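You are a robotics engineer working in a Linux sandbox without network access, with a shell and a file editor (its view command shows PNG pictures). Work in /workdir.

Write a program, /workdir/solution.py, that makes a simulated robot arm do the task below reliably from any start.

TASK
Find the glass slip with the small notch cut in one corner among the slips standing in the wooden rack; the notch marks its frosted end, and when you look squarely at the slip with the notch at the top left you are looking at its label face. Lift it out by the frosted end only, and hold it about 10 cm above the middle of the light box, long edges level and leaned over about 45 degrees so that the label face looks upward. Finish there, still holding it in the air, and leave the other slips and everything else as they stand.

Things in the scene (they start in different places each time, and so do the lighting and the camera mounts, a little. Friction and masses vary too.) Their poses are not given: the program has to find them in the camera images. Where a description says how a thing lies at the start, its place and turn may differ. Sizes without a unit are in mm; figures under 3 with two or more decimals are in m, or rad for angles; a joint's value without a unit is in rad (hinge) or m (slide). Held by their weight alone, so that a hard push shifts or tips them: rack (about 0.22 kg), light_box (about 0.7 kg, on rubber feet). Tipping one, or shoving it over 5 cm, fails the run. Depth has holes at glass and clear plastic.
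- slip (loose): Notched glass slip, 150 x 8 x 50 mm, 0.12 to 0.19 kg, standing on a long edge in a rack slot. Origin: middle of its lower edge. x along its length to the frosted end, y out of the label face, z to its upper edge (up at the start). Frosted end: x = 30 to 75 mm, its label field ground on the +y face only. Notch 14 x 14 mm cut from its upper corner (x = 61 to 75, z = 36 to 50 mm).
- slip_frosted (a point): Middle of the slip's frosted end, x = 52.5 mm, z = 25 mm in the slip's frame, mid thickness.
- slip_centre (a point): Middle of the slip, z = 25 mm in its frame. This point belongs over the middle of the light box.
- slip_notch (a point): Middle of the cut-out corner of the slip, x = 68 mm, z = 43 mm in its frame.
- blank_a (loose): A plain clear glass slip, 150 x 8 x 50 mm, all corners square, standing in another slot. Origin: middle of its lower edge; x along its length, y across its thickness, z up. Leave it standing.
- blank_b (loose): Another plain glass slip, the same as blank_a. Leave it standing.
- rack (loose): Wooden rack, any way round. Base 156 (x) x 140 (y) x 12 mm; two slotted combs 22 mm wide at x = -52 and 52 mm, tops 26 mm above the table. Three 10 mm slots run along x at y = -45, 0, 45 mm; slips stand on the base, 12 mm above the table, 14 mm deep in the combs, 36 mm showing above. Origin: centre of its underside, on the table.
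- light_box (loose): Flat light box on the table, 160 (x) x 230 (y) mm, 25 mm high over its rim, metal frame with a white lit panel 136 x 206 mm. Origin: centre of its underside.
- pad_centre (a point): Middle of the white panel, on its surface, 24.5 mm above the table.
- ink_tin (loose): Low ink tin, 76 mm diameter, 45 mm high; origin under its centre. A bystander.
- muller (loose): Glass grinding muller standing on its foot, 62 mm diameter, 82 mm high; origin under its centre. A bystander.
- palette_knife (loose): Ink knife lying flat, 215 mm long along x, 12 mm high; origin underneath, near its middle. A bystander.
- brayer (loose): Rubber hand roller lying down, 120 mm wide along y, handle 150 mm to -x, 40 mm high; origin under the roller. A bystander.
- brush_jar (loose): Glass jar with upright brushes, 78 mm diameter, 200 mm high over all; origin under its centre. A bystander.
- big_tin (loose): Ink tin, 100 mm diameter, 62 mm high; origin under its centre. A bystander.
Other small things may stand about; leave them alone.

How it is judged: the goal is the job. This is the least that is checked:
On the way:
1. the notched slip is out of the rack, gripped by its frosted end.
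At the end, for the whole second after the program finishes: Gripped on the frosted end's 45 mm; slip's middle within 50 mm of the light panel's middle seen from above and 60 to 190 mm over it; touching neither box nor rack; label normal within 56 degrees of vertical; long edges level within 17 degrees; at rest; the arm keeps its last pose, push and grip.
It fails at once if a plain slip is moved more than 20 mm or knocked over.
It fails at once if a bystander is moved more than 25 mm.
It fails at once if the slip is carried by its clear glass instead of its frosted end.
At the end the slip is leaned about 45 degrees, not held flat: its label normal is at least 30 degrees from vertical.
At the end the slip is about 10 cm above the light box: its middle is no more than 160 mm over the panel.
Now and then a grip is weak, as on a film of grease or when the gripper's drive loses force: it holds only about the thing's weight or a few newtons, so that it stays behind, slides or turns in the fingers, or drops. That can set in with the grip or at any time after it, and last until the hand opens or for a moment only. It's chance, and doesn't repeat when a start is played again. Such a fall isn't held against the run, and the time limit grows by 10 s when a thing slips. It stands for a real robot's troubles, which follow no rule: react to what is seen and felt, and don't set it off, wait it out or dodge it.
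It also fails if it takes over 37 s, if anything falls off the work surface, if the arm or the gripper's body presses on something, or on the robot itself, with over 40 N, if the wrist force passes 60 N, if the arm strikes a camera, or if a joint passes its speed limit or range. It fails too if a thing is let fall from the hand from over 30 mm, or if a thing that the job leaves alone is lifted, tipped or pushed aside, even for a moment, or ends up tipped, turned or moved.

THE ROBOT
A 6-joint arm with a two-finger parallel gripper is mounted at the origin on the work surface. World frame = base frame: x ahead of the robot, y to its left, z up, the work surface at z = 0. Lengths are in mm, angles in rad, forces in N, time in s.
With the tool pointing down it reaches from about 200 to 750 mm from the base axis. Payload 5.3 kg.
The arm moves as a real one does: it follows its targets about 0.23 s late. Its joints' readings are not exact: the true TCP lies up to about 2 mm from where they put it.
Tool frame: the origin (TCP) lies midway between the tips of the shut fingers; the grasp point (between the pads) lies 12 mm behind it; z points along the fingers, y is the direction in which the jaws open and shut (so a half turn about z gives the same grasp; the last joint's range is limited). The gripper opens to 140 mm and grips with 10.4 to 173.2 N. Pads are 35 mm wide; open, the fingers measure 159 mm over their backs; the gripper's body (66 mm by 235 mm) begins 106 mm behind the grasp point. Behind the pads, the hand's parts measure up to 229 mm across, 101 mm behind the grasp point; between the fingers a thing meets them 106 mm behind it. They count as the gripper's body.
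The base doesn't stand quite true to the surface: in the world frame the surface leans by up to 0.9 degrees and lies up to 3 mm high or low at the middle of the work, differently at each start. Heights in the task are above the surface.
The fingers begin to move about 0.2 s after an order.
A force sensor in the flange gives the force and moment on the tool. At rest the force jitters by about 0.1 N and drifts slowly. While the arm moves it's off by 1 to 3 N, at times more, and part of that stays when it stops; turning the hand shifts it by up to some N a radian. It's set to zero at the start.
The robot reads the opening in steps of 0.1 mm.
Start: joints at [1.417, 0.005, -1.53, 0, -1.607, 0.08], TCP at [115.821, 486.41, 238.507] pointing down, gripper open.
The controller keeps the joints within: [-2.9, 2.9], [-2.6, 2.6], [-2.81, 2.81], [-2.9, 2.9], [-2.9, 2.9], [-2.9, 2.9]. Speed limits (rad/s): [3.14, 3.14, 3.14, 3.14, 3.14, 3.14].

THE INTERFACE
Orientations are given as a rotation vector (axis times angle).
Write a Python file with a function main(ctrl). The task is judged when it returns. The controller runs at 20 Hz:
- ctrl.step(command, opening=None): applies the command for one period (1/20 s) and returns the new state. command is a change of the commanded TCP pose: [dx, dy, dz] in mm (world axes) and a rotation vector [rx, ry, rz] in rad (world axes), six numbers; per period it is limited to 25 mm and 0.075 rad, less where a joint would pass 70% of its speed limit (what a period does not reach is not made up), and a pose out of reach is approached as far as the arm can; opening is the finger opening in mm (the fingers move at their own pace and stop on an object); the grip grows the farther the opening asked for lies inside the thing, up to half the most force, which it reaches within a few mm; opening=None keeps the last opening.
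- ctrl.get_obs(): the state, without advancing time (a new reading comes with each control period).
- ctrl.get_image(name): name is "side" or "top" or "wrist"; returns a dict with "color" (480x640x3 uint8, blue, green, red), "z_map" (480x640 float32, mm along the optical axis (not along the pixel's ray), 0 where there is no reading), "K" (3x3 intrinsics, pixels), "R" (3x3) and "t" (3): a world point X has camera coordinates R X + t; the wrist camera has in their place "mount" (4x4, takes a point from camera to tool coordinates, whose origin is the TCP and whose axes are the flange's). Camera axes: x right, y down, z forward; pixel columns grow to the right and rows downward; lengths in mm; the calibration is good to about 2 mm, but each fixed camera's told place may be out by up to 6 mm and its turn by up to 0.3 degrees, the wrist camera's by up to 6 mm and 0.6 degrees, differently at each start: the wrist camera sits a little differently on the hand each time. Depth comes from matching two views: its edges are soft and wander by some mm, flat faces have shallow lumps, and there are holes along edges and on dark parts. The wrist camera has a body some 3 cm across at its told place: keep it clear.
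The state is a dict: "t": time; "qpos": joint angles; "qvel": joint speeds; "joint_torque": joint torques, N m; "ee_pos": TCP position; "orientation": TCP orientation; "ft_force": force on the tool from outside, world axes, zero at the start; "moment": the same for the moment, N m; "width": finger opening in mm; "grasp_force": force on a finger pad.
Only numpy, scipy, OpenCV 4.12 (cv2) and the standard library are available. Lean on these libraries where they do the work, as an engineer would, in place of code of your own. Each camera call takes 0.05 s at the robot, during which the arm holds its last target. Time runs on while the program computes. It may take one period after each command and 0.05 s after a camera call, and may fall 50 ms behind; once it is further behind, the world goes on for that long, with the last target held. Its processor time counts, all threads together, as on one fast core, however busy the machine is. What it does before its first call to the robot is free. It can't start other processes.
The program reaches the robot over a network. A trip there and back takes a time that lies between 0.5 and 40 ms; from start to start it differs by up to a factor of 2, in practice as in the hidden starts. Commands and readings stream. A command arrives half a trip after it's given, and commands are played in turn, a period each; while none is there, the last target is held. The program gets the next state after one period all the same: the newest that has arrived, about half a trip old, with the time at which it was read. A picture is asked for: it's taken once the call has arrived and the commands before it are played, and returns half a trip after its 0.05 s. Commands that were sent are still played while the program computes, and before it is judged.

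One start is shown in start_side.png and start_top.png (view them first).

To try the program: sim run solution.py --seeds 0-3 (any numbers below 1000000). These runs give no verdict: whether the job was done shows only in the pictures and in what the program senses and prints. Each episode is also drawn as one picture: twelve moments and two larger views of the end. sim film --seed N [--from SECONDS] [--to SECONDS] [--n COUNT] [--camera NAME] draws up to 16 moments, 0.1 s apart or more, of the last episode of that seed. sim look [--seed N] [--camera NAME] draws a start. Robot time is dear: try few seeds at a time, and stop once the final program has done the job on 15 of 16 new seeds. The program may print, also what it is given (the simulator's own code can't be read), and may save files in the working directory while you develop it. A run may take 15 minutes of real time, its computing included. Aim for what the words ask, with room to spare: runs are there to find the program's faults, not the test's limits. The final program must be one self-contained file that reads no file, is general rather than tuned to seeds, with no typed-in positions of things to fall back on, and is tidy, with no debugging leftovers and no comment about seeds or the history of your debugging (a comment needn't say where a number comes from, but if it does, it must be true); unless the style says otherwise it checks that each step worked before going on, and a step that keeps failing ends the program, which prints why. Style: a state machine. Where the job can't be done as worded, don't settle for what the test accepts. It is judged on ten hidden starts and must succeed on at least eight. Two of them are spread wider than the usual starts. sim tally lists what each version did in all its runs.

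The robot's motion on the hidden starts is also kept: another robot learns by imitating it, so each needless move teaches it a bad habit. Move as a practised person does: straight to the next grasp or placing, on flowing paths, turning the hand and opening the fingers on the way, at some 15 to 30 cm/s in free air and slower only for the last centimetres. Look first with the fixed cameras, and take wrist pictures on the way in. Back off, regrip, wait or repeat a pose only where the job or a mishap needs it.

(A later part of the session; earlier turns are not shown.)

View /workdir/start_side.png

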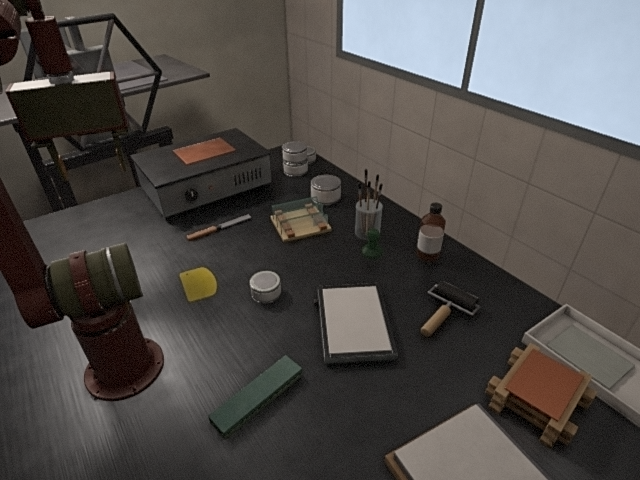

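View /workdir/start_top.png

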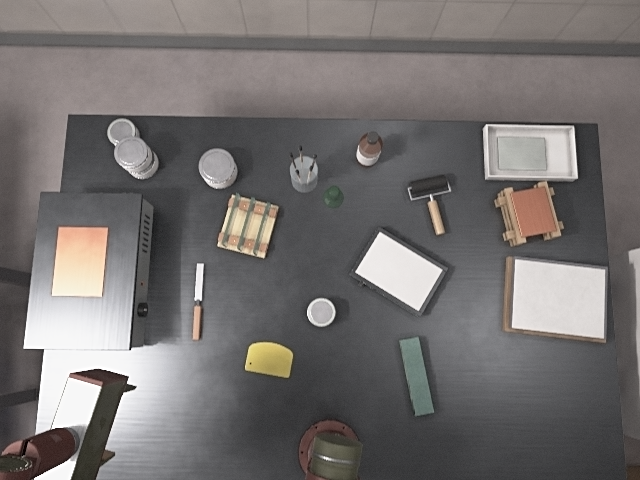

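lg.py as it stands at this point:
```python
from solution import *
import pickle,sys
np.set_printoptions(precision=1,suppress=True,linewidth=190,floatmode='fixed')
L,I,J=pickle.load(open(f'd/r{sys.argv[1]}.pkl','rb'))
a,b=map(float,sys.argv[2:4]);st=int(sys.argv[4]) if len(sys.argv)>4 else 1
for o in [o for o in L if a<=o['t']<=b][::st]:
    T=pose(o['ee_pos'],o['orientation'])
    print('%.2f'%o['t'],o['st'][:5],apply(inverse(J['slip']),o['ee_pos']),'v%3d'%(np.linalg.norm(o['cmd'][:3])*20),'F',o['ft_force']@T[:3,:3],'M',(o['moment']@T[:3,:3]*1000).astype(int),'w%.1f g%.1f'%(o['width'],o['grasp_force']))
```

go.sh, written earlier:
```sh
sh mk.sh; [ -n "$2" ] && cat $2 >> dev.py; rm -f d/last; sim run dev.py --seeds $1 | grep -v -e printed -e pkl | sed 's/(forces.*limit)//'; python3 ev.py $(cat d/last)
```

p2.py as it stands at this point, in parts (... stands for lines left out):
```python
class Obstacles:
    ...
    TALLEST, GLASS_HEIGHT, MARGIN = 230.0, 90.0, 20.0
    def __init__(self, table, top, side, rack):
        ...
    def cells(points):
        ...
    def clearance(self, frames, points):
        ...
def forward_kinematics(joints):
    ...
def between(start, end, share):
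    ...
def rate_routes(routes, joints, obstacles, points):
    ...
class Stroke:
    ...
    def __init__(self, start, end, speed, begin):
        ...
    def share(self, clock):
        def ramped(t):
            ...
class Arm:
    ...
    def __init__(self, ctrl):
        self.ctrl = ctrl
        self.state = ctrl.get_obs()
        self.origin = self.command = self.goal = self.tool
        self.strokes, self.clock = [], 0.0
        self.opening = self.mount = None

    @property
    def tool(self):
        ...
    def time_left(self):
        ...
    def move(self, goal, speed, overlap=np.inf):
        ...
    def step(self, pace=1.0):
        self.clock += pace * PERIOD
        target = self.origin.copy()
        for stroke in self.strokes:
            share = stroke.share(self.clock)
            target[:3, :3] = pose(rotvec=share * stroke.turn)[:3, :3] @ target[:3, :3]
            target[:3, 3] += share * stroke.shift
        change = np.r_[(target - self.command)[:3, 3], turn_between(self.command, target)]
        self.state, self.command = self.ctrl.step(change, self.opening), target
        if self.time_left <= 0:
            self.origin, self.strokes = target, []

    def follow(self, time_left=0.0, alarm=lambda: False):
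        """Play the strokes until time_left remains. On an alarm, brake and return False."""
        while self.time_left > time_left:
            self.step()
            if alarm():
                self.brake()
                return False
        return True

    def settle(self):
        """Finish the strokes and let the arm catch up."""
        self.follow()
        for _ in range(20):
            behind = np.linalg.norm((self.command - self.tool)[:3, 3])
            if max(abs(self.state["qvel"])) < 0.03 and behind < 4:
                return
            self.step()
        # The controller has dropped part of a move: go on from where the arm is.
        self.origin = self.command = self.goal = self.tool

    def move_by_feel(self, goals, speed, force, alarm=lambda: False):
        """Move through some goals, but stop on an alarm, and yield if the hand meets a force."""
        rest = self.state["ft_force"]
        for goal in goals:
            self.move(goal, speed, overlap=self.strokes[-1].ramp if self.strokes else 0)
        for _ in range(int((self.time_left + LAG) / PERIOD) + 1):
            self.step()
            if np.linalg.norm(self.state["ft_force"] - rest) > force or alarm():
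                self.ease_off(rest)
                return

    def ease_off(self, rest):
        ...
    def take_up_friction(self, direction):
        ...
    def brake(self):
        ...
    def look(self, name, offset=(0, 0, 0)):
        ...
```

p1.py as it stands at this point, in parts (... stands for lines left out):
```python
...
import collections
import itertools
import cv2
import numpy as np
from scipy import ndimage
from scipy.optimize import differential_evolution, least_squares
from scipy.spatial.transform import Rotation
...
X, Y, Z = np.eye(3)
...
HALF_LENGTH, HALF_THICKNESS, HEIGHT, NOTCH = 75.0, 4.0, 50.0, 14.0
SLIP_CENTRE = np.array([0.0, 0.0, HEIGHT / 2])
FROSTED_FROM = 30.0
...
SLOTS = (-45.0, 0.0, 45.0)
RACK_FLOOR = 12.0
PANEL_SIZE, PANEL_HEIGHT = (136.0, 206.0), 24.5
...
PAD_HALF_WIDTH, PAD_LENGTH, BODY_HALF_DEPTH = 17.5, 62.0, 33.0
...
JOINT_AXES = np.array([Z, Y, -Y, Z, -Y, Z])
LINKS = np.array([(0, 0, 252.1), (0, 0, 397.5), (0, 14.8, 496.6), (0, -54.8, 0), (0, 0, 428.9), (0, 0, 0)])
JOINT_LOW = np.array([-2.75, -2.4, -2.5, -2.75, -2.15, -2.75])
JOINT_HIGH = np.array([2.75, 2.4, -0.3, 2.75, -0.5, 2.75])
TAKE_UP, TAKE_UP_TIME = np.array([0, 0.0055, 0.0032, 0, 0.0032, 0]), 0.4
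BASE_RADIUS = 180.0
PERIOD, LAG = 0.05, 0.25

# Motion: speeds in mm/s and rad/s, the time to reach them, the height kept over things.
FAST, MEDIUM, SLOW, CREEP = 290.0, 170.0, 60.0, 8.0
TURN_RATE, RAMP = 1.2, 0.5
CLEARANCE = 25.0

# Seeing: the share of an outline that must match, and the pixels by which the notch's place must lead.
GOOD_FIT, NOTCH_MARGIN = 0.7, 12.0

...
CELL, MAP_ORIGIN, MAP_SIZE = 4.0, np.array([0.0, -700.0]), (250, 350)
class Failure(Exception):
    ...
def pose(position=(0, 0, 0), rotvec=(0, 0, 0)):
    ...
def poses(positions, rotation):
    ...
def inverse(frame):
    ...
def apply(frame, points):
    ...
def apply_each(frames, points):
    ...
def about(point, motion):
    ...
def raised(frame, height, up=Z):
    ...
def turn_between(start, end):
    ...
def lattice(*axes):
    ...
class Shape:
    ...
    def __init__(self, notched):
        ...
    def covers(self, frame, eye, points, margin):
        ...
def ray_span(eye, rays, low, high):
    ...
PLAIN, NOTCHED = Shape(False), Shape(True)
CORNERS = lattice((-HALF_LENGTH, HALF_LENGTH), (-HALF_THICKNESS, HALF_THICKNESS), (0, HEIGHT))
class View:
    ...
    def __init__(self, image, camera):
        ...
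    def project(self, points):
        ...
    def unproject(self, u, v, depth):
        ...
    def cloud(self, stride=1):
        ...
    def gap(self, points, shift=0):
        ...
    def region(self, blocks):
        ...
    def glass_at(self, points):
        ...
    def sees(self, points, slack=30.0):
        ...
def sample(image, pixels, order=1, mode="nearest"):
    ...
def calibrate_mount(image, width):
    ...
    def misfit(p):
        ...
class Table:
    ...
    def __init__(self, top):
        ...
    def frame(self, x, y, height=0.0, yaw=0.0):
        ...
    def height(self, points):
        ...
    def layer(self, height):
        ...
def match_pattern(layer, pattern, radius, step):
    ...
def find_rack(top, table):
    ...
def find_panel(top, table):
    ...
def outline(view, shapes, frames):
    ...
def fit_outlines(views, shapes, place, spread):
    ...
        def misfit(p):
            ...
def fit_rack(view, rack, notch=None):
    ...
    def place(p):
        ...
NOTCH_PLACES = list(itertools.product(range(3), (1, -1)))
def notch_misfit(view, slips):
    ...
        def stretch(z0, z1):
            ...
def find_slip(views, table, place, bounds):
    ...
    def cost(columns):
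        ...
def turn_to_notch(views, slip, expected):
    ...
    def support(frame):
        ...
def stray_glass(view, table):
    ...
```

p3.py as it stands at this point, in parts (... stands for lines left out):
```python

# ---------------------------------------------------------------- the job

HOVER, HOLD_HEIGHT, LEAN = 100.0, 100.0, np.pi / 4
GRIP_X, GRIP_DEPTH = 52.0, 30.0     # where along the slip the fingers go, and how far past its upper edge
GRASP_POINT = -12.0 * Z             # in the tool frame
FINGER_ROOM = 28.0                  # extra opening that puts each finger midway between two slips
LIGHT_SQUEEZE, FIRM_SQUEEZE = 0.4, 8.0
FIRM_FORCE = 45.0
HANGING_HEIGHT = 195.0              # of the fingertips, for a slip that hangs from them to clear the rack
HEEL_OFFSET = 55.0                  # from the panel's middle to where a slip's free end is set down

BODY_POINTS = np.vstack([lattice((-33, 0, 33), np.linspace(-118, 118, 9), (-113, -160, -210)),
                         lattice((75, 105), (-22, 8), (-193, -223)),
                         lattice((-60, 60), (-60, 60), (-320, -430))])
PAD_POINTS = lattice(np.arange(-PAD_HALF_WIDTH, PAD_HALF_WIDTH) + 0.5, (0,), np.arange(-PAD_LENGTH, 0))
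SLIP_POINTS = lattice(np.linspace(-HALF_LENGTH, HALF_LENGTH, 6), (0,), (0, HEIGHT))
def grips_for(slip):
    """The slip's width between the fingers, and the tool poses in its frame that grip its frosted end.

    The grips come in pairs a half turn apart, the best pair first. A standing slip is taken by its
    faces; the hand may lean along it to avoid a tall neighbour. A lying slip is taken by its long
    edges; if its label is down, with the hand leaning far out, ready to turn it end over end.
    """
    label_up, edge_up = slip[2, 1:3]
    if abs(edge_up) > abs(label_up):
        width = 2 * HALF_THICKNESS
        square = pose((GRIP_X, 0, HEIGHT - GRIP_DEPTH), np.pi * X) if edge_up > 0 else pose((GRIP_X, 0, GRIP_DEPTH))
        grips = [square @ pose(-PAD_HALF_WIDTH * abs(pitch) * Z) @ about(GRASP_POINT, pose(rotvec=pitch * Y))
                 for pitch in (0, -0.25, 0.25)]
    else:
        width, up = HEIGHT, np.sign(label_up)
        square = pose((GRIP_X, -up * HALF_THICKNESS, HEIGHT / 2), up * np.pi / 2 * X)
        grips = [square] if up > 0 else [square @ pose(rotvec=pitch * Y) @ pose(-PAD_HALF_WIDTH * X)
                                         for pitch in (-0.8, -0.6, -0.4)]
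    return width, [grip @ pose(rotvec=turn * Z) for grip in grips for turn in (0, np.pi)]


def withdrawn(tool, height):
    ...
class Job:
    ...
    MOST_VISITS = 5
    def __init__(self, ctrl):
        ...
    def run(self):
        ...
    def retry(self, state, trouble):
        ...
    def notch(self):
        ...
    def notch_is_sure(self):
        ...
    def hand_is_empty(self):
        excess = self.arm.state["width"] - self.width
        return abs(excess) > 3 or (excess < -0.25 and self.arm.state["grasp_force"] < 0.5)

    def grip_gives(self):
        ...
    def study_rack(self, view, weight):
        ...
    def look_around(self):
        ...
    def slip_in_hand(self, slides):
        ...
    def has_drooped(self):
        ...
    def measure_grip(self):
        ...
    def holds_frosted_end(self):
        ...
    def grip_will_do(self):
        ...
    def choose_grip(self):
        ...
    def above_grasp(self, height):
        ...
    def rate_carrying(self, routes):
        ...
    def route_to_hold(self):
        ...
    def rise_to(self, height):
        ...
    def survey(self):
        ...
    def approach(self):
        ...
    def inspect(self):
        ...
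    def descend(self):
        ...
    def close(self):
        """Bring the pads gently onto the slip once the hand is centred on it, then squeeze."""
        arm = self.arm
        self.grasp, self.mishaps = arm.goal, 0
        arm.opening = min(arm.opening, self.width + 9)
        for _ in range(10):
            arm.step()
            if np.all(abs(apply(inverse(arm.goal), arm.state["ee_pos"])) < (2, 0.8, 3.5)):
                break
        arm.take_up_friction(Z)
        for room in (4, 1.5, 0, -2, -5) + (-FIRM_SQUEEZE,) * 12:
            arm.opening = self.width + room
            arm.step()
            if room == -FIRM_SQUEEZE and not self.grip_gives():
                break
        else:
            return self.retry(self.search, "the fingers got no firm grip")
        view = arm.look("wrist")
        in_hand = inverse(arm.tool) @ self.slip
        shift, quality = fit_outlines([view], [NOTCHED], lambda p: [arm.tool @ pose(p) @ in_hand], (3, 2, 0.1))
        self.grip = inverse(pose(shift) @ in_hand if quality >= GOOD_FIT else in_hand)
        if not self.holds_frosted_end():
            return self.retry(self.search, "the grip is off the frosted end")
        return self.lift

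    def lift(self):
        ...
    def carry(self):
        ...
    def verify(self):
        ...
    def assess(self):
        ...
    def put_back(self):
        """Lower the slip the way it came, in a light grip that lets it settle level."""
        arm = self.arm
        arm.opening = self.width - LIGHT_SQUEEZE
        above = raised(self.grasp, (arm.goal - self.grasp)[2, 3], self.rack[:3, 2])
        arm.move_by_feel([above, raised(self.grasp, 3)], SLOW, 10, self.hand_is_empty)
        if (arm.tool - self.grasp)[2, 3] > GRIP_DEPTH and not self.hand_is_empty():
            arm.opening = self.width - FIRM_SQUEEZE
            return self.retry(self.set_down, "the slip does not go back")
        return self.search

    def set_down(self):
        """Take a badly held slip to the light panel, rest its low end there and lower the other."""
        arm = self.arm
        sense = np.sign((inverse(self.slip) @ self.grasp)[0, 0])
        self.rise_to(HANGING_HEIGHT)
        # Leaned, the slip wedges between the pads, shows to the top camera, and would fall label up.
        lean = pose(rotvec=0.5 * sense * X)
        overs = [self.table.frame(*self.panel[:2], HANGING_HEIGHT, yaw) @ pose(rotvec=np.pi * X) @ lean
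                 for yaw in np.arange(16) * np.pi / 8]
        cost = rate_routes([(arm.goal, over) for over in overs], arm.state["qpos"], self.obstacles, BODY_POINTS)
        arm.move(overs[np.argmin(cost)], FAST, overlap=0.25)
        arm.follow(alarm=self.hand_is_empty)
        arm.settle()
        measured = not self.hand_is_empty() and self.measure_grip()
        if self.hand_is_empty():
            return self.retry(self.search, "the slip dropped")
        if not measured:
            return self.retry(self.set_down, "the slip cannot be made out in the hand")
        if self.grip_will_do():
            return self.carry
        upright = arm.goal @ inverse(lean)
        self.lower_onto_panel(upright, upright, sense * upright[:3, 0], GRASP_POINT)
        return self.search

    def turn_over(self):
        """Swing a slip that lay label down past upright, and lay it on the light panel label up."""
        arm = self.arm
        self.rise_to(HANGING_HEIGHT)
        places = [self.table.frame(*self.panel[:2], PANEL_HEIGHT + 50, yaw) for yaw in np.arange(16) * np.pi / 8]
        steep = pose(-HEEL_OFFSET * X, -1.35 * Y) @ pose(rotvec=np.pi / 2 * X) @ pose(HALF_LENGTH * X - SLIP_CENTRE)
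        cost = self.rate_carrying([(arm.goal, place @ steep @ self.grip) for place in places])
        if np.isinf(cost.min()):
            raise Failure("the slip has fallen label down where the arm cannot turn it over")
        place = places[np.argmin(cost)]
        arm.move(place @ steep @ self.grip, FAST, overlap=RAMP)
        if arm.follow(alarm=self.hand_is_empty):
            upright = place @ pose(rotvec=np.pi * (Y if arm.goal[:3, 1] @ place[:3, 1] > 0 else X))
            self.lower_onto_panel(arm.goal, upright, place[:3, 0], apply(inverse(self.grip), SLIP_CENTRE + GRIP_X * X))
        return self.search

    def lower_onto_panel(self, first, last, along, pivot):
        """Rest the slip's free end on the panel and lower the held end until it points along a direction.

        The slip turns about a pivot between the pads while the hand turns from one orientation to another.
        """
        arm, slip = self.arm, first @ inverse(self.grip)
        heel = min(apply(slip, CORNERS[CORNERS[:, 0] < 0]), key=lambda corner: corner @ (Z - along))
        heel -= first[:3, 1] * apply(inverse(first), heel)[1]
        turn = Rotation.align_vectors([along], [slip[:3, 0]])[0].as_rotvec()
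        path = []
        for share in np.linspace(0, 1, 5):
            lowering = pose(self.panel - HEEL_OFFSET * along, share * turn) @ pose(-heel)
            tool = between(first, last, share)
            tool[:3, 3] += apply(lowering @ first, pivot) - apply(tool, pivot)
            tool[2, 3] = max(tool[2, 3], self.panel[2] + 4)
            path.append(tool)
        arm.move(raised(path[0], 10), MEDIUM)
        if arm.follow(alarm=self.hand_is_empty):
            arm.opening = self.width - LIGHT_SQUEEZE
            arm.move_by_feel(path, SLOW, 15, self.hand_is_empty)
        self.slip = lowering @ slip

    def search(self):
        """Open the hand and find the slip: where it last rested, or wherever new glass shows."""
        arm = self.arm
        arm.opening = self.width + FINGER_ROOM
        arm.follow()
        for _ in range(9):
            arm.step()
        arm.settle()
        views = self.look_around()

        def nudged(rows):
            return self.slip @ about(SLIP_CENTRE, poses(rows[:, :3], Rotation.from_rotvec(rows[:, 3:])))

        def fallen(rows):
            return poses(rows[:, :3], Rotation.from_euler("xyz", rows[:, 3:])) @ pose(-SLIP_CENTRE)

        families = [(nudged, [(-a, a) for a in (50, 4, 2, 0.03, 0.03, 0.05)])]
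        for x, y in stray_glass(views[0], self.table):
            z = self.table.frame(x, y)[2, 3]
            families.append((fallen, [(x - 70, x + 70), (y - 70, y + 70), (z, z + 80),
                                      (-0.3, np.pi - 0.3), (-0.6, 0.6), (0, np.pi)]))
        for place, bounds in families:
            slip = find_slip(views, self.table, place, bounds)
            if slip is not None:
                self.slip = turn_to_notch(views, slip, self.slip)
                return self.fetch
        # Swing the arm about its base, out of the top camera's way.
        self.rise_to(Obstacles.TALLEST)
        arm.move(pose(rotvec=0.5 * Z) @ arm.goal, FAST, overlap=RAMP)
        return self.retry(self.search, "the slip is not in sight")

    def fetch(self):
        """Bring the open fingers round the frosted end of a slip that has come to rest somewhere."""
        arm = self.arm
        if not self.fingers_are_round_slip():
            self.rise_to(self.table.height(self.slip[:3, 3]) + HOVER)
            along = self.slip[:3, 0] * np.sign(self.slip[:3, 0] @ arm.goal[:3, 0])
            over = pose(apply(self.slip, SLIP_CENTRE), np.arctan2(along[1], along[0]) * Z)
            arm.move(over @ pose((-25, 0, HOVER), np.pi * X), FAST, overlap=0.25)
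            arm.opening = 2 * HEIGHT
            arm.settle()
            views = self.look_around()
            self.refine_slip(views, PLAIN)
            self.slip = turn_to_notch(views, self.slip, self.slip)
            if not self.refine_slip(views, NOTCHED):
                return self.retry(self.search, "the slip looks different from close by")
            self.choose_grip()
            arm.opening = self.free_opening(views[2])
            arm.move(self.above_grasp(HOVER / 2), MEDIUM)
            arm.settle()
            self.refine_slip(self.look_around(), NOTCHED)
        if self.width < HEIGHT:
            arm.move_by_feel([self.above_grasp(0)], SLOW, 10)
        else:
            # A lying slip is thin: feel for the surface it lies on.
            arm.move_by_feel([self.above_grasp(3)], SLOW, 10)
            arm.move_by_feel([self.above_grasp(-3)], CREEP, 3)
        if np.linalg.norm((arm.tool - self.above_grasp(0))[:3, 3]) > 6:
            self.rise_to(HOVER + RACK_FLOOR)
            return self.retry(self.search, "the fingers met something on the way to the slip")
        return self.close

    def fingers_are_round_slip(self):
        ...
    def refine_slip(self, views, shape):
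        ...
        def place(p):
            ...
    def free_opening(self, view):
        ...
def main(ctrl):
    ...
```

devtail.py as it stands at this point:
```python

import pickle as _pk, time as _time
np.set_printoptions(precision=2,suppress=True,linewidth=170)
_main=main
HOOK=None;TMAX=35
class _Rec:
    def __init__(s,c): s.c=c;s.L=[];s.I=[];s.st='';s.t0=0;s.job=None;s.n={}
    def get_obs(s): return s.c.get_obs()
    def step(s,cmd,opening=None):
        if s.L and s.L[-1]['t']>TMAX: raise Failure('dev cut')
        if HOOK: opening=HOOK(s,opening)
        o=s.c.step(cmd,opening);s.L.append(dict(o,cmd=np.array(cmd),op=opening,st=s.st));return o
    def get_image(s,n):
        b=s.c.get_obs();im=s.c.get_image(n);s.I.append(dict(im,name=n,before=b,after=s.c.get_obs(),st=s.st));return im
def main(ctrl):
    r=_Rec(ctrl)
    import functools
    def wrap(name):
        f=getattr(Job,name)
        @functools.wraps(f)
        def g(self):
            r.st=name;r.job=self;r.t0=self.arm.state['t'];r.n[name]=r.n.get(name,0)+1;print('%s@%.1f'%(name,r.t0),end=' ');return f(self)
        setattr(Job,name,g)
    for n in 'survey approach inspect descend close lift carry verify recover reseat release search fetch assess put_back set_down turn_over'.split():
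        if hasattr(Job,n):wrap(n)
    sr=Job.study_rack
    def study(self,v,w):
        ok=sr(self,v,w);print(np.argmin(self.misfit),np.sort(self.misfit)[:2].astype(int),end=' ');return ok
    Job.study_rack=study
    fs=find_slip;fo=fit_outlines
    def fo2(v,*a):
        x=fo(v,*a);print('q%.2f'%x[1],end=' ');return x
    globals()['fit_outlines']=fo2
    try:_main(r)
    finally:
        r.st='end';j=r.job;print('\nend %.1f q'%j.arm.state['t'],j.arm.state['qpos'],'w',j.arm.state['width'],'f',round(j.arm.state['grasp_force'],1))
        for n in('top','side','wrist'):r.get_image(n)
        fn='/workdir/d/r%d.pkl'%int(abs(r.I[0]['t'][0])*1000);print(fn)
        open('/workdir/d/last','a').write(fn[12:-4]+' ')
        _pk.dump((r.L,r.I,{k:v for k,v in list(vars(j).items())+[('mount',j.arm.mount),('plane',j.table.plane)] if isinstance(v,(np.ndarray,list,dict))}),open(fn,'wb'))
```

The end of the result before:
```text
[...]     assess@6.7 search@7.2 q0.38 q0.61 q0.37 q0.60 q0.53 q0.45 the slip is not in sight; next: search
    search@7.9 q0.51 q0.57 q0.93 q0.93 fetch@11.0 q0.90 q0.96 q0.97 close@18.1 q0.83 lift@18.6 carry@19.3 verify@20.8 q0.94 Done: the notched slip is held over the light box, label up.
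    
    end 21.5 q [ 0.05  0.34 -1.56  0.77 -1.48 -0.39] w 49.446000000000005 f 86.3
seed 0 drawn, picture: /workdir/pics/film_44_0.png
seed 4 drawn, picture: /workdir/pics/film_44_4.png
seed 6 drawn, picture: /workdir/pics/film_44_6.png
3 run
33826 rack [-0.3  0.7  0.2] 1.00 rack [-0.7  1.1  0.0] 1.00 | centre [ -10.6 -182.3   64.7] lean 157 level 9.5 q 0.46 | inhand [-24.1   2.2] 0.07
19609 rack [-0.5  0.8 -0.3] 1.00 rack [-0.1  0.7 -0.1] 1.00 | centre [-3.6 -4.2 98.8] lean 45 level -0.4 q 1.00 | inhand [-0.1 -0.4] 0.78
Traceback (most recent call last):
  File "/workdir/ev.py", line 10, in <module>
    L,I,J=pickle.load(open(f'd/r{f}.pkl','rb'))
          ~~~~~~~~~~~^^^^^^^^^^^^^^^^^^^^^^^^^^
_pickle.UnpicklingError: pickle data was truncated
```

```bash
cd /workdir; wc -l solution.py; python3 lg.py 19609 17.2 19 1; sim film --seed 4 --from 14.5 --to 29.5 --n 16 --camera wrist; cp pics/$(ls -t pics | head -1) m.png; cp pics/film_44_0.png m2.png
```

View /workdir/m.png

View /workdir/m2.png

```text
1179 solution.py
17.22 fetch [52.1 -2.7 25.1] v  7 F [-0.1  1.8 -0.1] M [-74  21 -46] w78.0 g0.0
17.27 fetch [52.1 -3.1 25.1] v  7 F [ 0.0  1.3 -0.2] M [-63  11 -27] w78.0 g0.0
17.32 fetch [52.0 -3.5 25.1] v  7 F [0.0 1.2 0.2] M [-31  35 -29] w78.0 g0.0
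17.37 fetch [52.0 -3.9 25.2] v  6 F [ 0.0  1.4 -0.3] M [-88  10 -45] w78.0 g0.0
17.42 fetch [52.0 -4.3 25.2] v  5 F [0.3 1.6 0.0] M [-76  18 -36] w78.0 g0.0
17.47 fetch [52.0 -4.4 25.1] v  4 F [-0.8  0.5 -8.6] M [ 648 -135  -89] w78.0 g4.3
17.52 fetch [52.0 -4.4 25.2] v103 F [ -1.0   0.0 -10.8] M [ 772 -211 -118] w78.0 g5.1
17.57 fetch [52.0 -4.4 25.2] v  0 F [ -0.7   0.2 -11.2] M [ 777 -196  -82] w78.0 g5.4
17.62 fetch [52.0 -4.4 25.2] v  2 F [ -1.1   0.1 -11.0] M [ 785 -190 -100] w78.0 g5.4
17.67 fetch [52.0 -4.4 25.1] v  2 F [ -1.0   0.3 -11.1] M [ 770 -206  -93] w78.0 g5.4
17.72 fetch [52.1 -4.4 25.2] v  1 F [ -1.1   0.5 -11.1] M [ 771 -195 -116] w78.0 g5.4
17.77 fetch [52.0 -4.4 25.2] v  1 F [ -0.7   0.1 -11.3] M [ 748 -179 -104] w78.0 g5.4
17.82 fetch [52.0 -4.5 25.2] v  2 F [ -0.9   0.0 -11.1] M [ 757 -187 -107] w78.0 g5.4
17.87 fetch [52.1 -4.4 25.2] v  1 F [ -1.1   0.3 -10.9] M [ 774 -192  -93] w78.0 g5.4
17.92 fetch [52.0 -4.4 25.2] v  1 F [ -1.0   0.1 -11.3] M [ 782 -188 -105] w78.0 g5.4
17.97 fetch [52.0 -4.4 25.1] v  0 F [ -1.0   0.2 -11.2] M [ 753 -191 -118] w78.0 g5.4
18.02 fetch [52.0 -4.4 25.2] v  0 F [ -0.8   0.3 -11.2] M [ 771 -208 -116] w78.0 g5.4
18.07 fetch [52.0 -4.4 25.2] v  1 F [ -1.1   0.1 -11.3] M [ 768 -205 -103] w78.0 g5.4
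18.12 fetch [52.0 -4.4 25.2] v 60 F [ -1.2   0.3 -11.0] M [ 767 -185 -100] w78.0 g5.4
18.17 close [52.0 -4.4 25.2] v  0 F [ -0.9   0.2 -11.3] M [ 775 -195  -94] w78.0 g5.4
18.22 close [52.0 -4.4 25.2] v  2 F [ -1.0  -0.0 -11.2] M [ 771 -185  -95] w78.0 g5.4
18.27 close [52.0 -4.5 25.1] v 15 F [ -1.2   0.3 -11.0] M [ 749 -207 -114] w78.0 g5.4
18.32 close [52.0 -4.4 25.2] v 28 F [ -1.3  -0.0 -11.0] M [ 792 -209 -112] w78.0 g5.4
18.37 close [52.2 -4.6 24.5] v 28 F [ -2.5 -14.7 -20.1] M [5042 -389 -163] w73.3 g9.9
18.42 close [52.6 -4.6 23.7] v 15 F [ -1.1 -21.4 -25.9] M [7041 -283 -105] w62.6 g12.6
18.47 close [52.8 -4.7 22.6] v  2 F [ -0.1 -25.9 -29.5] M [8084   63  -82] w55.7 g15.5
18.52 close [52.9 -4.7 22.5] v  0 F [ -0.7 -18.8 -25.5] M [6183    8  -53] w52.3 g12.7
18.57 close [52.9 -4.7 22.5] v  0 F [ -0.5 -18.0 -25.1] M [6000   64  -32] w50.0 g45.2
18.68 lift [52.9 -4.7 22.5] v  1 F [ -0.8 -19.0 -25.8] M [6163  -23  -13] w49.4 g86.5
18.73 lift [52.9 -4.7 22.5] v  7 F [ -1.0 -18.7 -25.5] M [6170  -39    3] w49.4 g86.5
18.77 lift [52.9 -4.7 22.5] v 12 F [ -0.7 -18.9 -25.6] M [6159  -35  -14] w49.4 g86.5
18.82 lift [52.9 -4.7 22.5] v 24 F [ -0.7 -19.1 -25.7] M [6167  -21   11] w49.4 g86.5
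18.88 lift [52.9 -4.7 22.5] v 58 F [ -1.0 -18.7 -25.6] M [6147  -25   -9] w49.4 g86.5
18.93 lift [52.9 -4.7 22.5] v 95 F [  2.5 -15.5 -21.4] M [5124  831   24] w49.4 g87.0
18.98 lift [52.8 -4.7 22.4] v123 F [  6.8 -10.4 -14.7] M [3684 1978  140] w49.4 g87.0
picture: /workdir/pics/part_2_4.png
```

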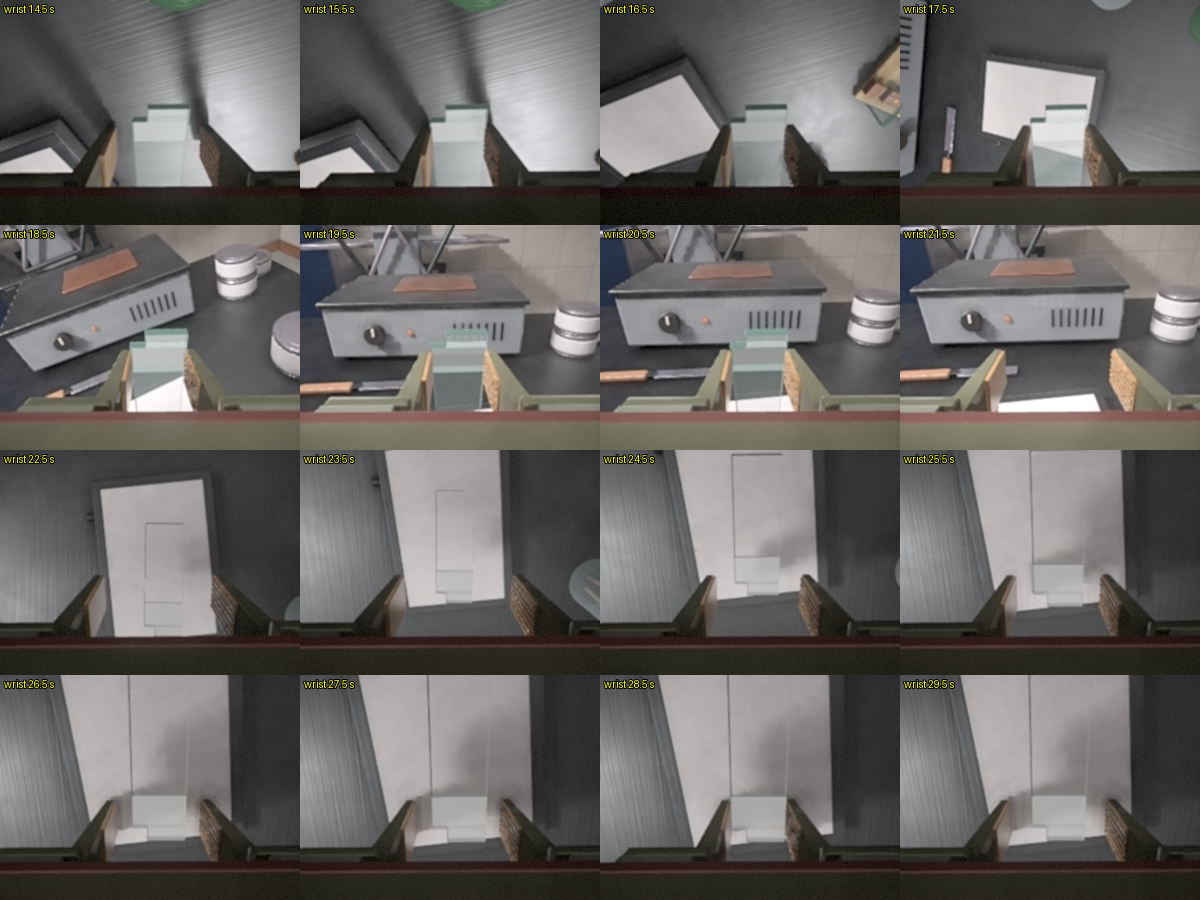

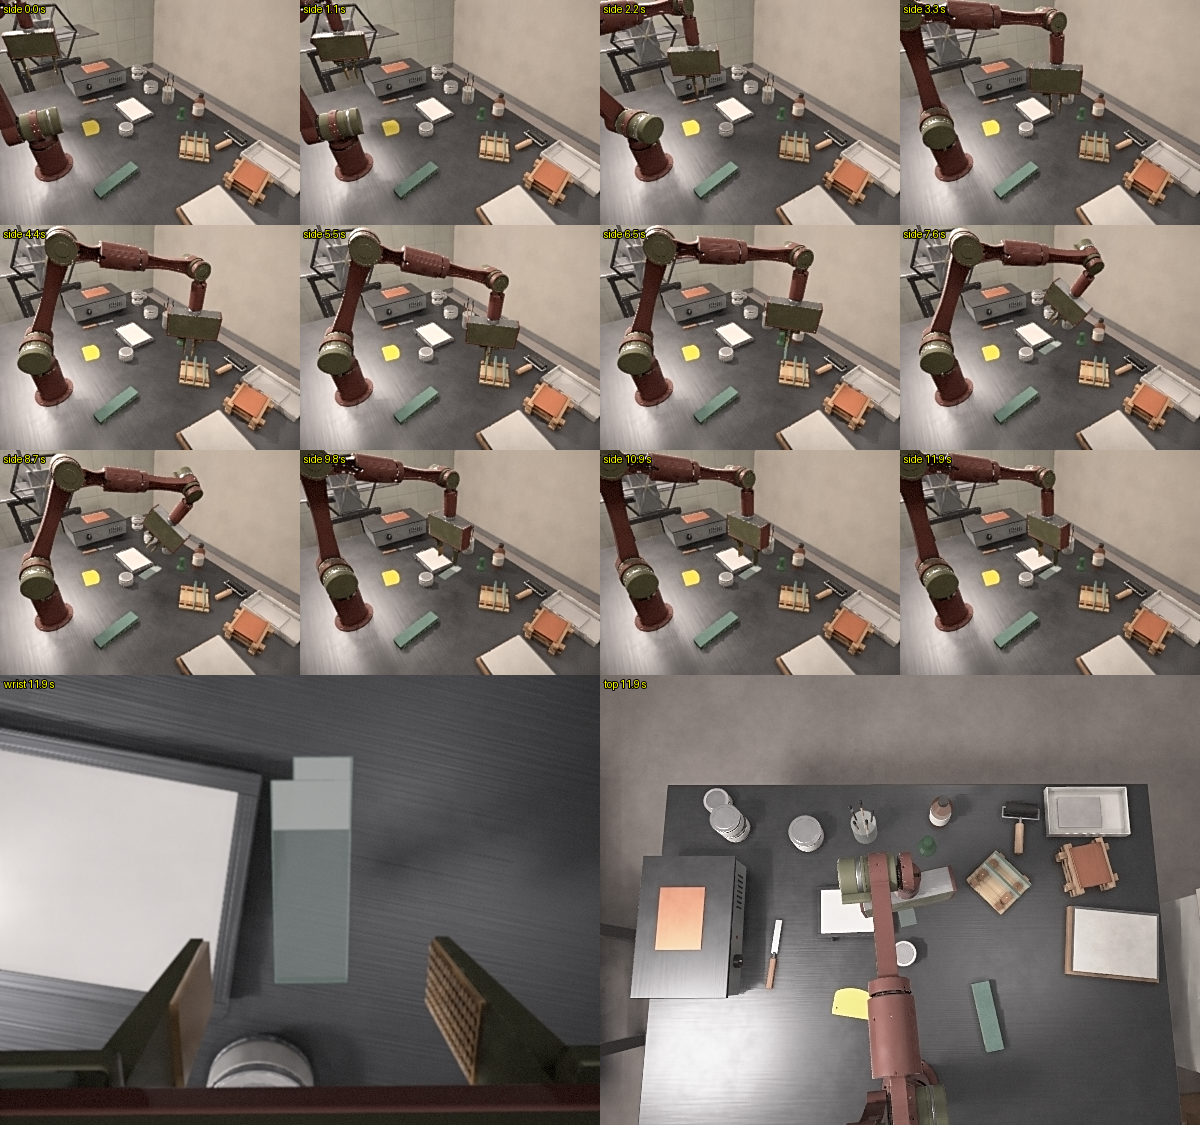

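```bash
cd /workdir; python3 - <<'E'
s=open('p2.py').read()
a=s.index('''            if np.linalg.norm(self.state["ft_force"] - rest) > force''');b=s.index("    def brake")
s=s[:a]+'''            if alarm():
                self.brake()
                return
            if np.linalg.norm(self.state["ft_force"] - rest) > force:
                self.origin = self.goal = raised(self.tool, 0.5)
                self.strokes = []
                self.take_up_friction()
                self.settle()
                return

    def take_up_friction(self):
        """After a move down, load the joints for going up without yet moving them.

        Otherwise the wrist breaks free before the shoulder and swings the hand some mm aside.
        """
        if not self.came_down:
            return
        jacobian = forward_kinematics(self.state["qpos"][None])[1][0]
        twist = jacobian @ (TAKE_UP * np.sign(np.linalg.solve(jacobian, np.r_[Z, 0, 0, 0])))
        loaded = about(self.goal[:3, 3], pose(twist[:3], twist[3:])) @ self.goal
        self.strokes += [Stroke(self.goal, loaded, FAST, self.clock),
                         Stroke(loaded, self.goal, FAST, self.clock + TAKE_UP_TIME)]

'''+s[b:]
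s=s.replace('''        self.opening = self.mount = None
''','''        self.opening = self.mount = None
        self.came_down = False
''').replace('''        self.state, self.command = self.ctrl.step(change, self.opening), target
''','''        height = self.state["ee_pos"][2]
        self.state, self.command = self.ctrl.step(change, self.opening), target
        self.came_down = change[2] < 0.2 and (self.came_down or self.state["ee_pos"][2] < height - 0.3)
''')
open('p2.py','w').write(s)
s=open('p1.py').read()
s=s.replace("SLOW, CREEP = 290.0, 170.0, 60.0, 8.0","SLOW, CREEP = 290.0, 170.0, 60.0, 20.0")
open('p1.py','w').write(s)
s=open('p3.py').read()
s=s.replace("take_up_friction(Z)","take_up_friction()").replace("-up * HALF_THICKNESS,","up * (1 - HALF_THICKNESS),")
a=s.index("        if self.width < HEIGHT:\n");b=s.index("        if np.linalg.norm((arm.tool - self.above")
s=s[:a]+"        arm.move_by_feel([self.above_grasp(0)], SLOW, 7)\n"+s[b:]
s=s.replace("LIGHT_SQUEEZE, FIRM_SQUEEZE = 0.4, 8.0\nFIRM_FORCE = 45.0\n","LIGHT_SQUEEZE = {2 * HALF_THICKNESS: 0.4, HEIGHT: 1.3}     # by the width gripped\nFIRM_SQUEEZE, FIRM_FORCE = 8.0, 45.0\n").replace("- LIGHT_SQUEEZE","- LIGHT_SQUEEZE[self.width]")
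open('p3.py','w').write(s)
s=open('p1.py').read()
s=s.replace("SLOW, CREEP = 290.0, 170.0, 60.0, 20.0","SLOW = 290.0, 170.0, 60.0")
open('p1.py','w').write(s)
s=open('devtail.py').read()
s=s.replace("_pk.dump((r.L,r.I,","_pk.dump((r.L,r.I if len(r.I)<26 else r.I[:3]+r.I[-22:],")
open('devtail.py','w').write(s)
E
sh go.sh 4,6 h.py; python3 lg.py 42558 17 23 3
```

```text
seed 4: ran (30.16 s, 0.7 s of it while the program computed)
  peaks : {'wrist_N': 24.91, 'joint_speed': 0.43}
    survey@0.0 q1.00 3 [-1  0] q0.95 3 [-9  4] approach@0.2 q0.93 3 [-96  15] descend@3.4 q0.97 3 [-103   15] close@4.6 q1.00 lift@5.2 carry@5.9 FAULT ('carry', 0.9000000000000001, 30, 8) 6.77 the grip gave on the way; next: assess
    assess@7.2 search@7.6 q0.47 q0.49 q0.91 q0.91 fetch@8.2 q0.93 q0.97 q0.96 close@13.1 q0.72 lift@13.7 turn_over@14.3 search@19.3 q0.77 q0.77 fetch@19.9 q0.93 q1.00 q1.00 close@25.0 q0.91 lift@25.6 carry@26.3 verify@28.1 q0.95 Done: the notched slip is held over the light box, label up.
    
    end 28.7 q [-0.04  0.45 -1.42  0.65 -1.72 -0.62] w 49.044000000000004 f 86.6
seed 6: ran (17.79 s, 0.92 s of it while the program computed)
  peaks : {'wrist_N': 3.06, 'joint_speed': 0.28}
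    survey@0.0 q1.00 2 [-3  2] q1.00 2 [-14  11] approach@0.2 q0.93 2 [-81  11] descend@3.2 q0.95 2 [-87  11] close@4.4 q0.97 lift@5.0 carry@5.7 FAULT ('carry', 0.6900000000000001, 30, 8) 6.35 the grip gave on the way; next: assess
    assess@6.8 search@7.2 q0.60 q0.55 q0.74 q0.70 q0.84 q0.84 fetch@7.9 q0.92 q0.95 q0.96 close@12.9 q0.96 lift@13.4 carry@14.1 verify@15.7 q0.97 Done: the notched slip is held over the light box, label up.
    
    end 16.2 q [ 0.05  0.34 -1.56  0.77 -1.48 -0.38] w 49.044000000000004 f 86.6
seed 4 drawn, picture: /workdir/pics/film_46_4.png
seed 6 drawn, picture: /workdir/pics/film_46_6.png
2 run
19609 rack [-0.6  0.8 -0.3] 1.00 rack [-0.1  0.7 -0.1] 1.00 | centre [ -3.1  -4.5 100.3] lean 45 level -0.3 q 1.00 | inhand [0.6 1.6] 0.88
42558 rack [ 0.2 -0.2 -0.1] 1.00 rack [ 0.0 -0.0  0.0] 0.93 | centre [ -4.5  -3.3 100.5] lean 45 level 0.9 q 1.00 | inhand [ 0.2 -0.3] 0.91
17.04 turn_ [ -8.3 160.4  32.5] v 98 F [-2.1  2.8  0.4] M [ -958 -2397   -19] w47.7 g86.5
17.19 turn_ [-21.0 159.8  29.1] v 74 F [-4.0  2.6 -0.2] M [ -700 -2616   -40] w47.7 g86.5
17.34 turn_ [-33.7 159.1  26.1] v 30 F [-4.5  3.3  0.1] M [ -449 -2750   -27] w47.7 g86.5
17.49 turn_ [-42.7 158.3  24.2] v  1 F [-6.4  3.8 -0.4] M [ -299 -2835   -27] w47.7 g86.5
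17.64 turn_ [-47.2 157.4  23.6] v 41 F [-6.4  2.2 -1.7] M [ -128 -2813     0] w47.7 g86.5
17.79 turn_ [-50.3 153.3  23.5] v168 F [-4.7  3.1 -1.0] M [ -119 -2752   -19] w47.7 g86.5
17.94 turn_ [-53.9 142.6  24.7] v 53 F [-4.7  0.1 -0.4] M [  228 -2648   -16] w47.7 g86.5
18.09 turn_ [-55.7 126.2  22.9] v  4 F [-7.0  3.0 -2.0] M [ -101 -3002   -12] w47.7 g86.5
18.24 turn_ [-56.1 117.6  22.7] v 58 F [-6.4  2.2 -1.6] M [  -67 -2841    -1] w47.7 g86.5
18.39 turn_ [-56.4 111.1  23.0] v 14 F [-6.2  1.4 -1.7] M [  -73 -2849     0] w49.2 g20.2
18.54 turn_ [-55.9 105.7  23.5] v 40 F [-1.0  2.9 -2.6] M [ -262 -1385   -31] w49.2 g19.6
18.69 turn_ [-54.9 104.8  24.1] v 11 F [ 18.2   3.7 -10.4] M [-808 3591 -146] w49.2 g19.6
18.84 turn_ [-54.8 104.7  24.2] v 11 F [ 18.3   4.3 -10.1] M [-881 3757 -169] w49.2 g19.6
18.99 turn_ [-55.0 105.0  23.8] v  0 F [10.0  2.4 -7.1] M [-269 1382  -32] w49.2 g19.5
19.14 turn_ [-55.0 105.1  23.7] v 20 F [ 7.1  2.0 -5.9] M [-132  727   27] w49.2 g19.4
19.29 turn_ [-55.0 105.1  23.7] v  1 F [ 6.2  2.0 -5.7] M [-106  560   26] w49.2 g19.4
19.44 searc [-55.0 105.1  23.7] v  0 F [ 6.4  1.7 -5.5] M [-85 491  22] w49.2 g19.4
19.59 searc [-55.1 104.4  23.8] v  0 F [-4.7  1.9 -0.3] M [  -42 -2455     3] w65.5 g0.0
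19.74 searc [-55.2 103.9  23.9] v  0 F [-4.8  2.0 -0.5] M [  -75 -2476    -7] w77.5 g0.0
20.18 fetch [-55.8 105.6  23.4] v  9 F [-4.6  2.4 -0.5] M [  -73 -2466    21] w78.0 g0.0
20.32 fetch [-56.3 105.7  23.6] v 37 F [-6.2  2.4 -1.0] M [  -74 -2596    -2] w93.0 g0.0
20.48 fetch [-54.6 104.7  24.8] v 61 F [-5.7  1.9 -0.0] M [  -98 -2584    -4] w99.7 g0.0
20.62 fetch [-49.5 103.7  25.1] v 64 F [-4.8  1.9 -0.7] M [ -103 -2419    -9] w100.0 g0.0
20.77 fetch [-42.4 102.1  25.7] v 64 F [-4.6  2.0 -0.6] M [  -99 -2216   -19] w100.0 g0.0
20.93 fetch [-33.8 100.1  26.4] v 64 F [-4.6  1.3 -0.3] M [  -95 -1937   -18] w100.0 g0.0
21.07 fetch [-24.5  97.8  27.2] v 64 F [-2.5  2.6 -0.4] M [ -122 -1630   -13] w100.0 g0.0
21.23 fetch [-14.7  95.6  28.3] v 64 F [-2.8  2.7 -0.3] M [ -125 -1291    -9] w100.0 g0.0
21.38 fetch [-4.3 93.5 29.3] v 48 F [-2.4  2.3 -1.4] M [-108 -875    0] w100.0 g0.0
21.52 fetch [ 5.6 92.8 29.5] v 18 F [-0.9  1.4 -0.0] M [ -83 -446  -19] w100.0 g0.0
21.68 fetch [12.3 93.5 28.4] v  0 F [-0.8  2.3 -1.1] M [-127 -171  -14] w100.0 g0.0
21.82 fetch [15.1 94.5 27.1] v  0 F [-1.0  1.7  0.2] M [-73 -69 -12] w100.0 g0.0
21.98 fetch [17.1 95.9 25.4] v  0 F [-1.7  1.9 -0.6] M [-79 -61 -11] w100.0 g0.0
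22.36 fetch [18.6 97.7 24.1] v  2 F [-1.4  2.5 -0.0] M [-80 -37 -13] w100.0 g0.0
22.51 fetch [18.6 97.5 24.0] v 84 F [-1.3  2.2 -0.3] M [-56 -31 -11] w100.0 g0.0
22.66 fetch [19.3 95.1 23.4] v166 F [-0.3  1.9 -0.3] M [-49  63 -18] w80.4 g0.0
22.81 fetch [27.6 84.9 22.6] v123 F [-0.6  1.0 -2.4] M [-66 -21 -11] w78.1 g0.0
22.96 fetch [39.8 66.4 23.6] v 21 F [-2.9  2.9  0.4] M [ -69 -109    5] w78.0 g0.0
```

```bash
cd /workdir; python3 - <<'E'
s=open('p3.py').read()
s=s.replace("abs(excess) > 3","abs(excess) > 4").replace("(50, 4, 2, 0.03","(50, 4, 4, 0.03")
s=s.replace('''        self.lower_onto_panel(upright, upright, sense * upright[:3, 0], GRASP_POINT)
''','''        droop = np.arctan2(self.grip[0, 2], sense * self.grip[0, 0])
        tipped = upright @ pose(rotvec=sense * np.clip(droop - 0.7, 0, 0.6) * Y)
        self.lower_onto_panel(tipped, upright, sense * upright[:3, 0], GRASP_POINT)
''')
a=s.index("        places = [self.table");b=s.index("        if arm.follow(alarm=self.hand_is_empty):\n            upright")
s=s[:a]+'''        options = list(itertools.product((1.05, 1.2, 1.35), np.arange(16) * np.pi / 8))
        places = [self.table.frame(*self.panel[:2], PANEL_HEIGHT + 40, yaw) for _, yaw in options]
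        lying = pose(rotvec=np.pi / 2 * X) @ pose(HALF_LENGTH * X - SLIP_CENTRE) @ self.grip
        goals = [place @ pose(-HEEL_OFFSET * X, -slope * Y) @ lying for place, (slope, _) in zip(places, options)]
        cost = self.rate_carrying([(arm.goal, goal) for goal in goals])
        cost += [10 * slope + 100 * max(goal[2, 2] + 0.15, 0) for goal, (slope, _) in zip(goals, options)]
        if np.isinf(cost.min()):
            raise Failure("the slip has fallen label down where the arm cannot turn it over")
        place = places[np.argmin(cost)]
        arm.move(goals[np.argmin(cost)], FAST, overlap=RAMP)
'''+s[b:]
s=s.replace('''to another.
        """''','''to another.
        The free end is dragged a little, since it would jam if pushed.
        """''')
s=s.replace("lowering = pose(self.panel - HEEL_OFFSET * along,","lowering = pose(self.panel + (HEEL_DRAG * (share > 0) - HEEL_OFFSET) * along,")
s=s.replace('''        arm.move(raised(path[0], 10), MEDIUM)
''','''        arm.move(raised(path[0], 5), MEDIUM)
''').replace('''move_by_feel(path, SLOW, 15, self.hand_is_empty)
''','''move_by_feel(path[1:], SLOW, 20, self.hand_is_empty)
        if (arm.tool - path[-1])[2, 3] > 30 and not self.hand_is_empty():
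            raise Failure("the slip cannot be set down without letting it fall")
''')
s=s.replace("HEEL_OFFSET = 55.0                  #","HEEL_OFFSET, HEEL_DRAG = 60.0, 30.0  #")
open('p3.py','w').write(s)
E
(cat hook.txt; echo "FAULTS={22402:('carry',0.7,7.93,16),37715:('carry',0.5,7.95,3)};DEFAULT=lambda k:('carry',0.55+k%7*.07,30,8)") > h.py; sh go.sh 4,2,7 h.py; python3 lg.py 42558 17.5 24 4
```

```text
seed 4: ran (36.53 s, 0.8 s of it while the program computed)
  peaks : {'wrist_N': 3.52, 'joint_speed': 0.52}
    survey@0.0 q1.00 3 [-1  0] q0.95 3 [-9  4] approach@0.2 q0.92 3 [-98  15] descend@3.5 q0.97 3 [-106   15] close@4.6 q1.00 lift@5.2 carry@5.9 FAULT ('carry', 0.9000000000000001, 30, 8) 6.83 the grip gave on the way; next: assess
    assess@7.2 search@7.7 q0.43 q0.45 q0.92 q0.92 fetch@8.3 q0.94 q0.98 q0.97 close@13.2 q0.69 lift@13.8 turn_over@14.5 search@21.4 q0.94 q0.94 fetch@22.1 q0.94 q1.00 q1.00 close@26.7 q0.86 lift@27.3 carry@27.9 the grip gave on the way; next: assess
    assess@28.1 search@28.5 q0.95 q0.95 fetch@29.1 q0.94 q1.00 q1.00 close@32.9 q0.91 lift@33.4 carry@34.1 Stopped: dev cut
    
    end 35.0 q [ 0.17  0.34 -1.38  0.29 -1.63 -0.96] w 49.044000000000004 f 86.6
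seed 2: ran (21.05 s, 0.42 s of it while the program computed)
  peaks : {'wrist_N': 6.44, 'joint_speed': 0.46}
    survey@0.0 q1.00 3 [-3  1] q0.97 3 [-18  15] approach@0.2 q1.00 3 [-42  43] descend@3.5 q0.97 3 [-52  45] close@4.7 q1.00 lift@5.3 carry@6.0 FAULT ('carry', 0.7, 7.93, 16) 6.67 the grip gave on the way; next: assess
    assess@7.1 set_down@7.6 q0.33 q0.97 q0.97 search@15.0 q1.00 q1.00 fetch@15.7 close@16.3 q1.00 lift@16.9 carry@17.5 verify@19.0 q1.00 Done: the notched slip is held over the light box, label up.
    
    end 19.6 q [-0.32  0.5  -1.36  0.74 -1.59 -0.43] w 7.638000000000001 f 86.6
seed 7: ran (10.54 s, 0.35 s of it while the program computed)
  peaks : {'wrist_N': 3.42, 'joint_speed': 0.31}
    survey@0.0 q1.00 3 [-5  2] q0.97 3 [-16  13] approach@0.2 q0.96 3 [-41  18] descend@3.1 q0.96 3 [-47  49] close@4.3 q1.00 lift@4.9 carry@5.5 FAULT ('carry', 0.5, 7.95, 3) 6.04 the grip gave on the way; next: assess
    assess@6.4 q0.99 carry@7.1 verify@8.4 q1.00 Done: the notched slip is held over the light box, label up.
    
    end 9.0 q [-0.   -0.09 -2.05  0.91 -0.84  0.41] w 7.638000000000001 f 86.6
seed 2 drawn, picture: /workdir/pics/film_49_2.png
seed 4 drawn, picture: /workdir/pics/film_49_4.png
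seed 7 drawn, picture: /workdir/pics/film_49_7.png
3 run
37715 rack [0.1 0.3 0.0] 1.00 rack [ 0.2  0.2 -0.1] 0.98 | centre [ 0.2 -0.3 96.9] lean 45 level 3.7 q 1.00 | inhand [ 0.1 -0.0] 1.00
22402 rack [-0.3  0.2  0.3] 1.00 rack [0.0 0.0 0.1] 0.97 | centre [ 5.4  1.1 99.2] lean 45 level 1.5 q 1.00 | inhand [0.0 0.0] 0.96
42558 rack [ 0.1 -0.2 -0.1] 1.00 rack [ 0.0 -0.1 -0.0] 0.94 | centre [  0.6 -19.3 113.0] lean 26 level -8.9 q 1.00 | inhand [1.1 1.3] 0.45
17.51 turn_ [-66.4 147.0  25.4] v  8 F [-5.7  2.1  1.6] M [ -115 -2819    -6] w47.7 g86.5
17.71 turn_ [-70.2 142.7  26.2] v162 F [-4.7  2.2  1.0] M [  -95 -2684    -7] w47.7 g86.5
17.91 turn_ [-74.7 124.3  29.4] v  0 F [-6.7  0.8  2.6] M [   -1 -2879    -1] w47.7 g86.5
18.11 turn_ [-76.5 111.4  28.1] v 16 F [-5.7  2.6  1.1] M [  -57 -2853   -24] w47.7 g86.5
18.31 turn_ [-76.2 109.1  26.0] v 51 F [-6.6  1.2  0.5] M [  -31 -2802    -9] w49.2 g19.9
18.51 turn_ [-71.4 105.4  26.8] v 60 F [-1.6  3.9 -0.4] M [ -640 -1623  -146] w49.2 g19.5
18.71 turn_ [-59.5 102.7  27.2] v 60 F [-4.3  2.3  2.0] M [ -257 -2270   -58] w49.2 g18.3
18.91 turn_ [-47.0 100.3  27.1] v 60 F [-3.6  0.8  1.7] M [   -1 -2266    13] w49.0 g17.5
19.11 turn_ [-34.9  97.7  26.5] v 60 F [-5.5  1.0  2.2] M [  -20 -2282    20] w49.0 g17.1
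19.31 turn_ [-23.1  94.9  26.2] v 59 F [-4.2  2.0  1.4] M [  -45 -2211    -8] w49.0 g16.8
19.51 turn_ [-10.5  91.8  25.7] v 59 F [-3.5  0.6  2.6] M [    3 -2111   -18] w49.0 g16.6
19.71 turn_ [ 1.7 87.5 25.2] v 59 F [-3.6  1.0  2.0] M [  -89 -2013   -14] w49.0 g16.7
19.91 turn_ [11.5 81.8 25.4] v 60 F [-2.8  1.6  1.7] M [  -51 -1809   -21] w49.0 g17.0
20.11 turn_ [21.5 75.5 25.5] v 59 F [-1.7  1.7  2.8] M [   12 -1544   -17] w49.0 g16.8
20.31 turn_ [31.5 69.2 24.9] v 59 F [-1.9  1.4  1.1] M [  124 -1462   -17] w49.0 g13.6
20.51 turn_ [40.8 62.7 22.9] v 60 F [-1.8  0.5  1.0] M [  159 -1492   -21] w48.9 g6.3
20.71 turn_ [48.9 55.5 20.7] v 59 F [-2.4  0.4 -0.6] M [    8 -1401    -9] w48.8 g3.7
20.91 turn_ [56.2 46.5 20.2] v 58 F [-2.3  0.8  0.1] M [ -127 -1167    21] w48.8 g2.1
21.11 turn_ [62.3 36.6 20.1] v 59 F [-1.5  0.9  0.4] M [-120 -958   15] w48.8 g0.9
21.31 turn_ [66.5 26.4 20.0] v 44 F [-0.8  2.0  0.5] M [ -67 -714    6] w48.8 g0.4
21.51 searc [69.1 21.4 18.0] v  0 F [ 0.5 -0.1  0.6] M [ -30 -405   23] w48.8 g0.4
21.71 searc [69.3 15.3 20.2] v  0 F [-0.1  1.5 -0.9] M [ -50 -213  -28] w65.1 g0.0
21.91 searc [69.5  9.9 23.5] v  0 F [-0.8  1.0 -0.5] M [ -52 -226   -7] w77.9 g0.0
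22.36 fetch [69.5  7.7 24.9] v 46 F [ 0.1  1.9 -0.5] M [ -66 -214  -14] w78.0 g0.0
22.56 fetch [69.8  7.8 25.9] v144 F [-0.2  2.4  2.0] M [-128 -213  -23] w99.2 g0.0
22.76 fetch [70.1 27.3 27.3] v168 F [-0.4 -0.6 -0.3] M [ -60 -205   -6] w100.0 g0.0
22.96 fetch [69.7 60.9 25.4] v 97 F [-0.7  2.5  0.3] M [ -88 -189  -17] w100.0 g0.0
23.16 fetch [67.8 87.3 25.3] v284 F [-2.9  1.4 -0.4] M [ -45 -465   -6] w100.0 g0.0
23.36 fetch [ 41.7 102.8  23.2] v  0 F [ 2.1  2.2 -0.9] M [-59  28 -14] w100.0 g0.0
23.56 fetch [ 23.6 104.7  23.4] v  0 F [ 0.4  1.6 -0.1] M [-26  54 -15] w100.0 g0.0
23.76 fetch [ 20.4 102.0  23.9] v  0 F [-1.0  0.8 -0.2] M [-14 -17   8] w100.0 g0.0
```

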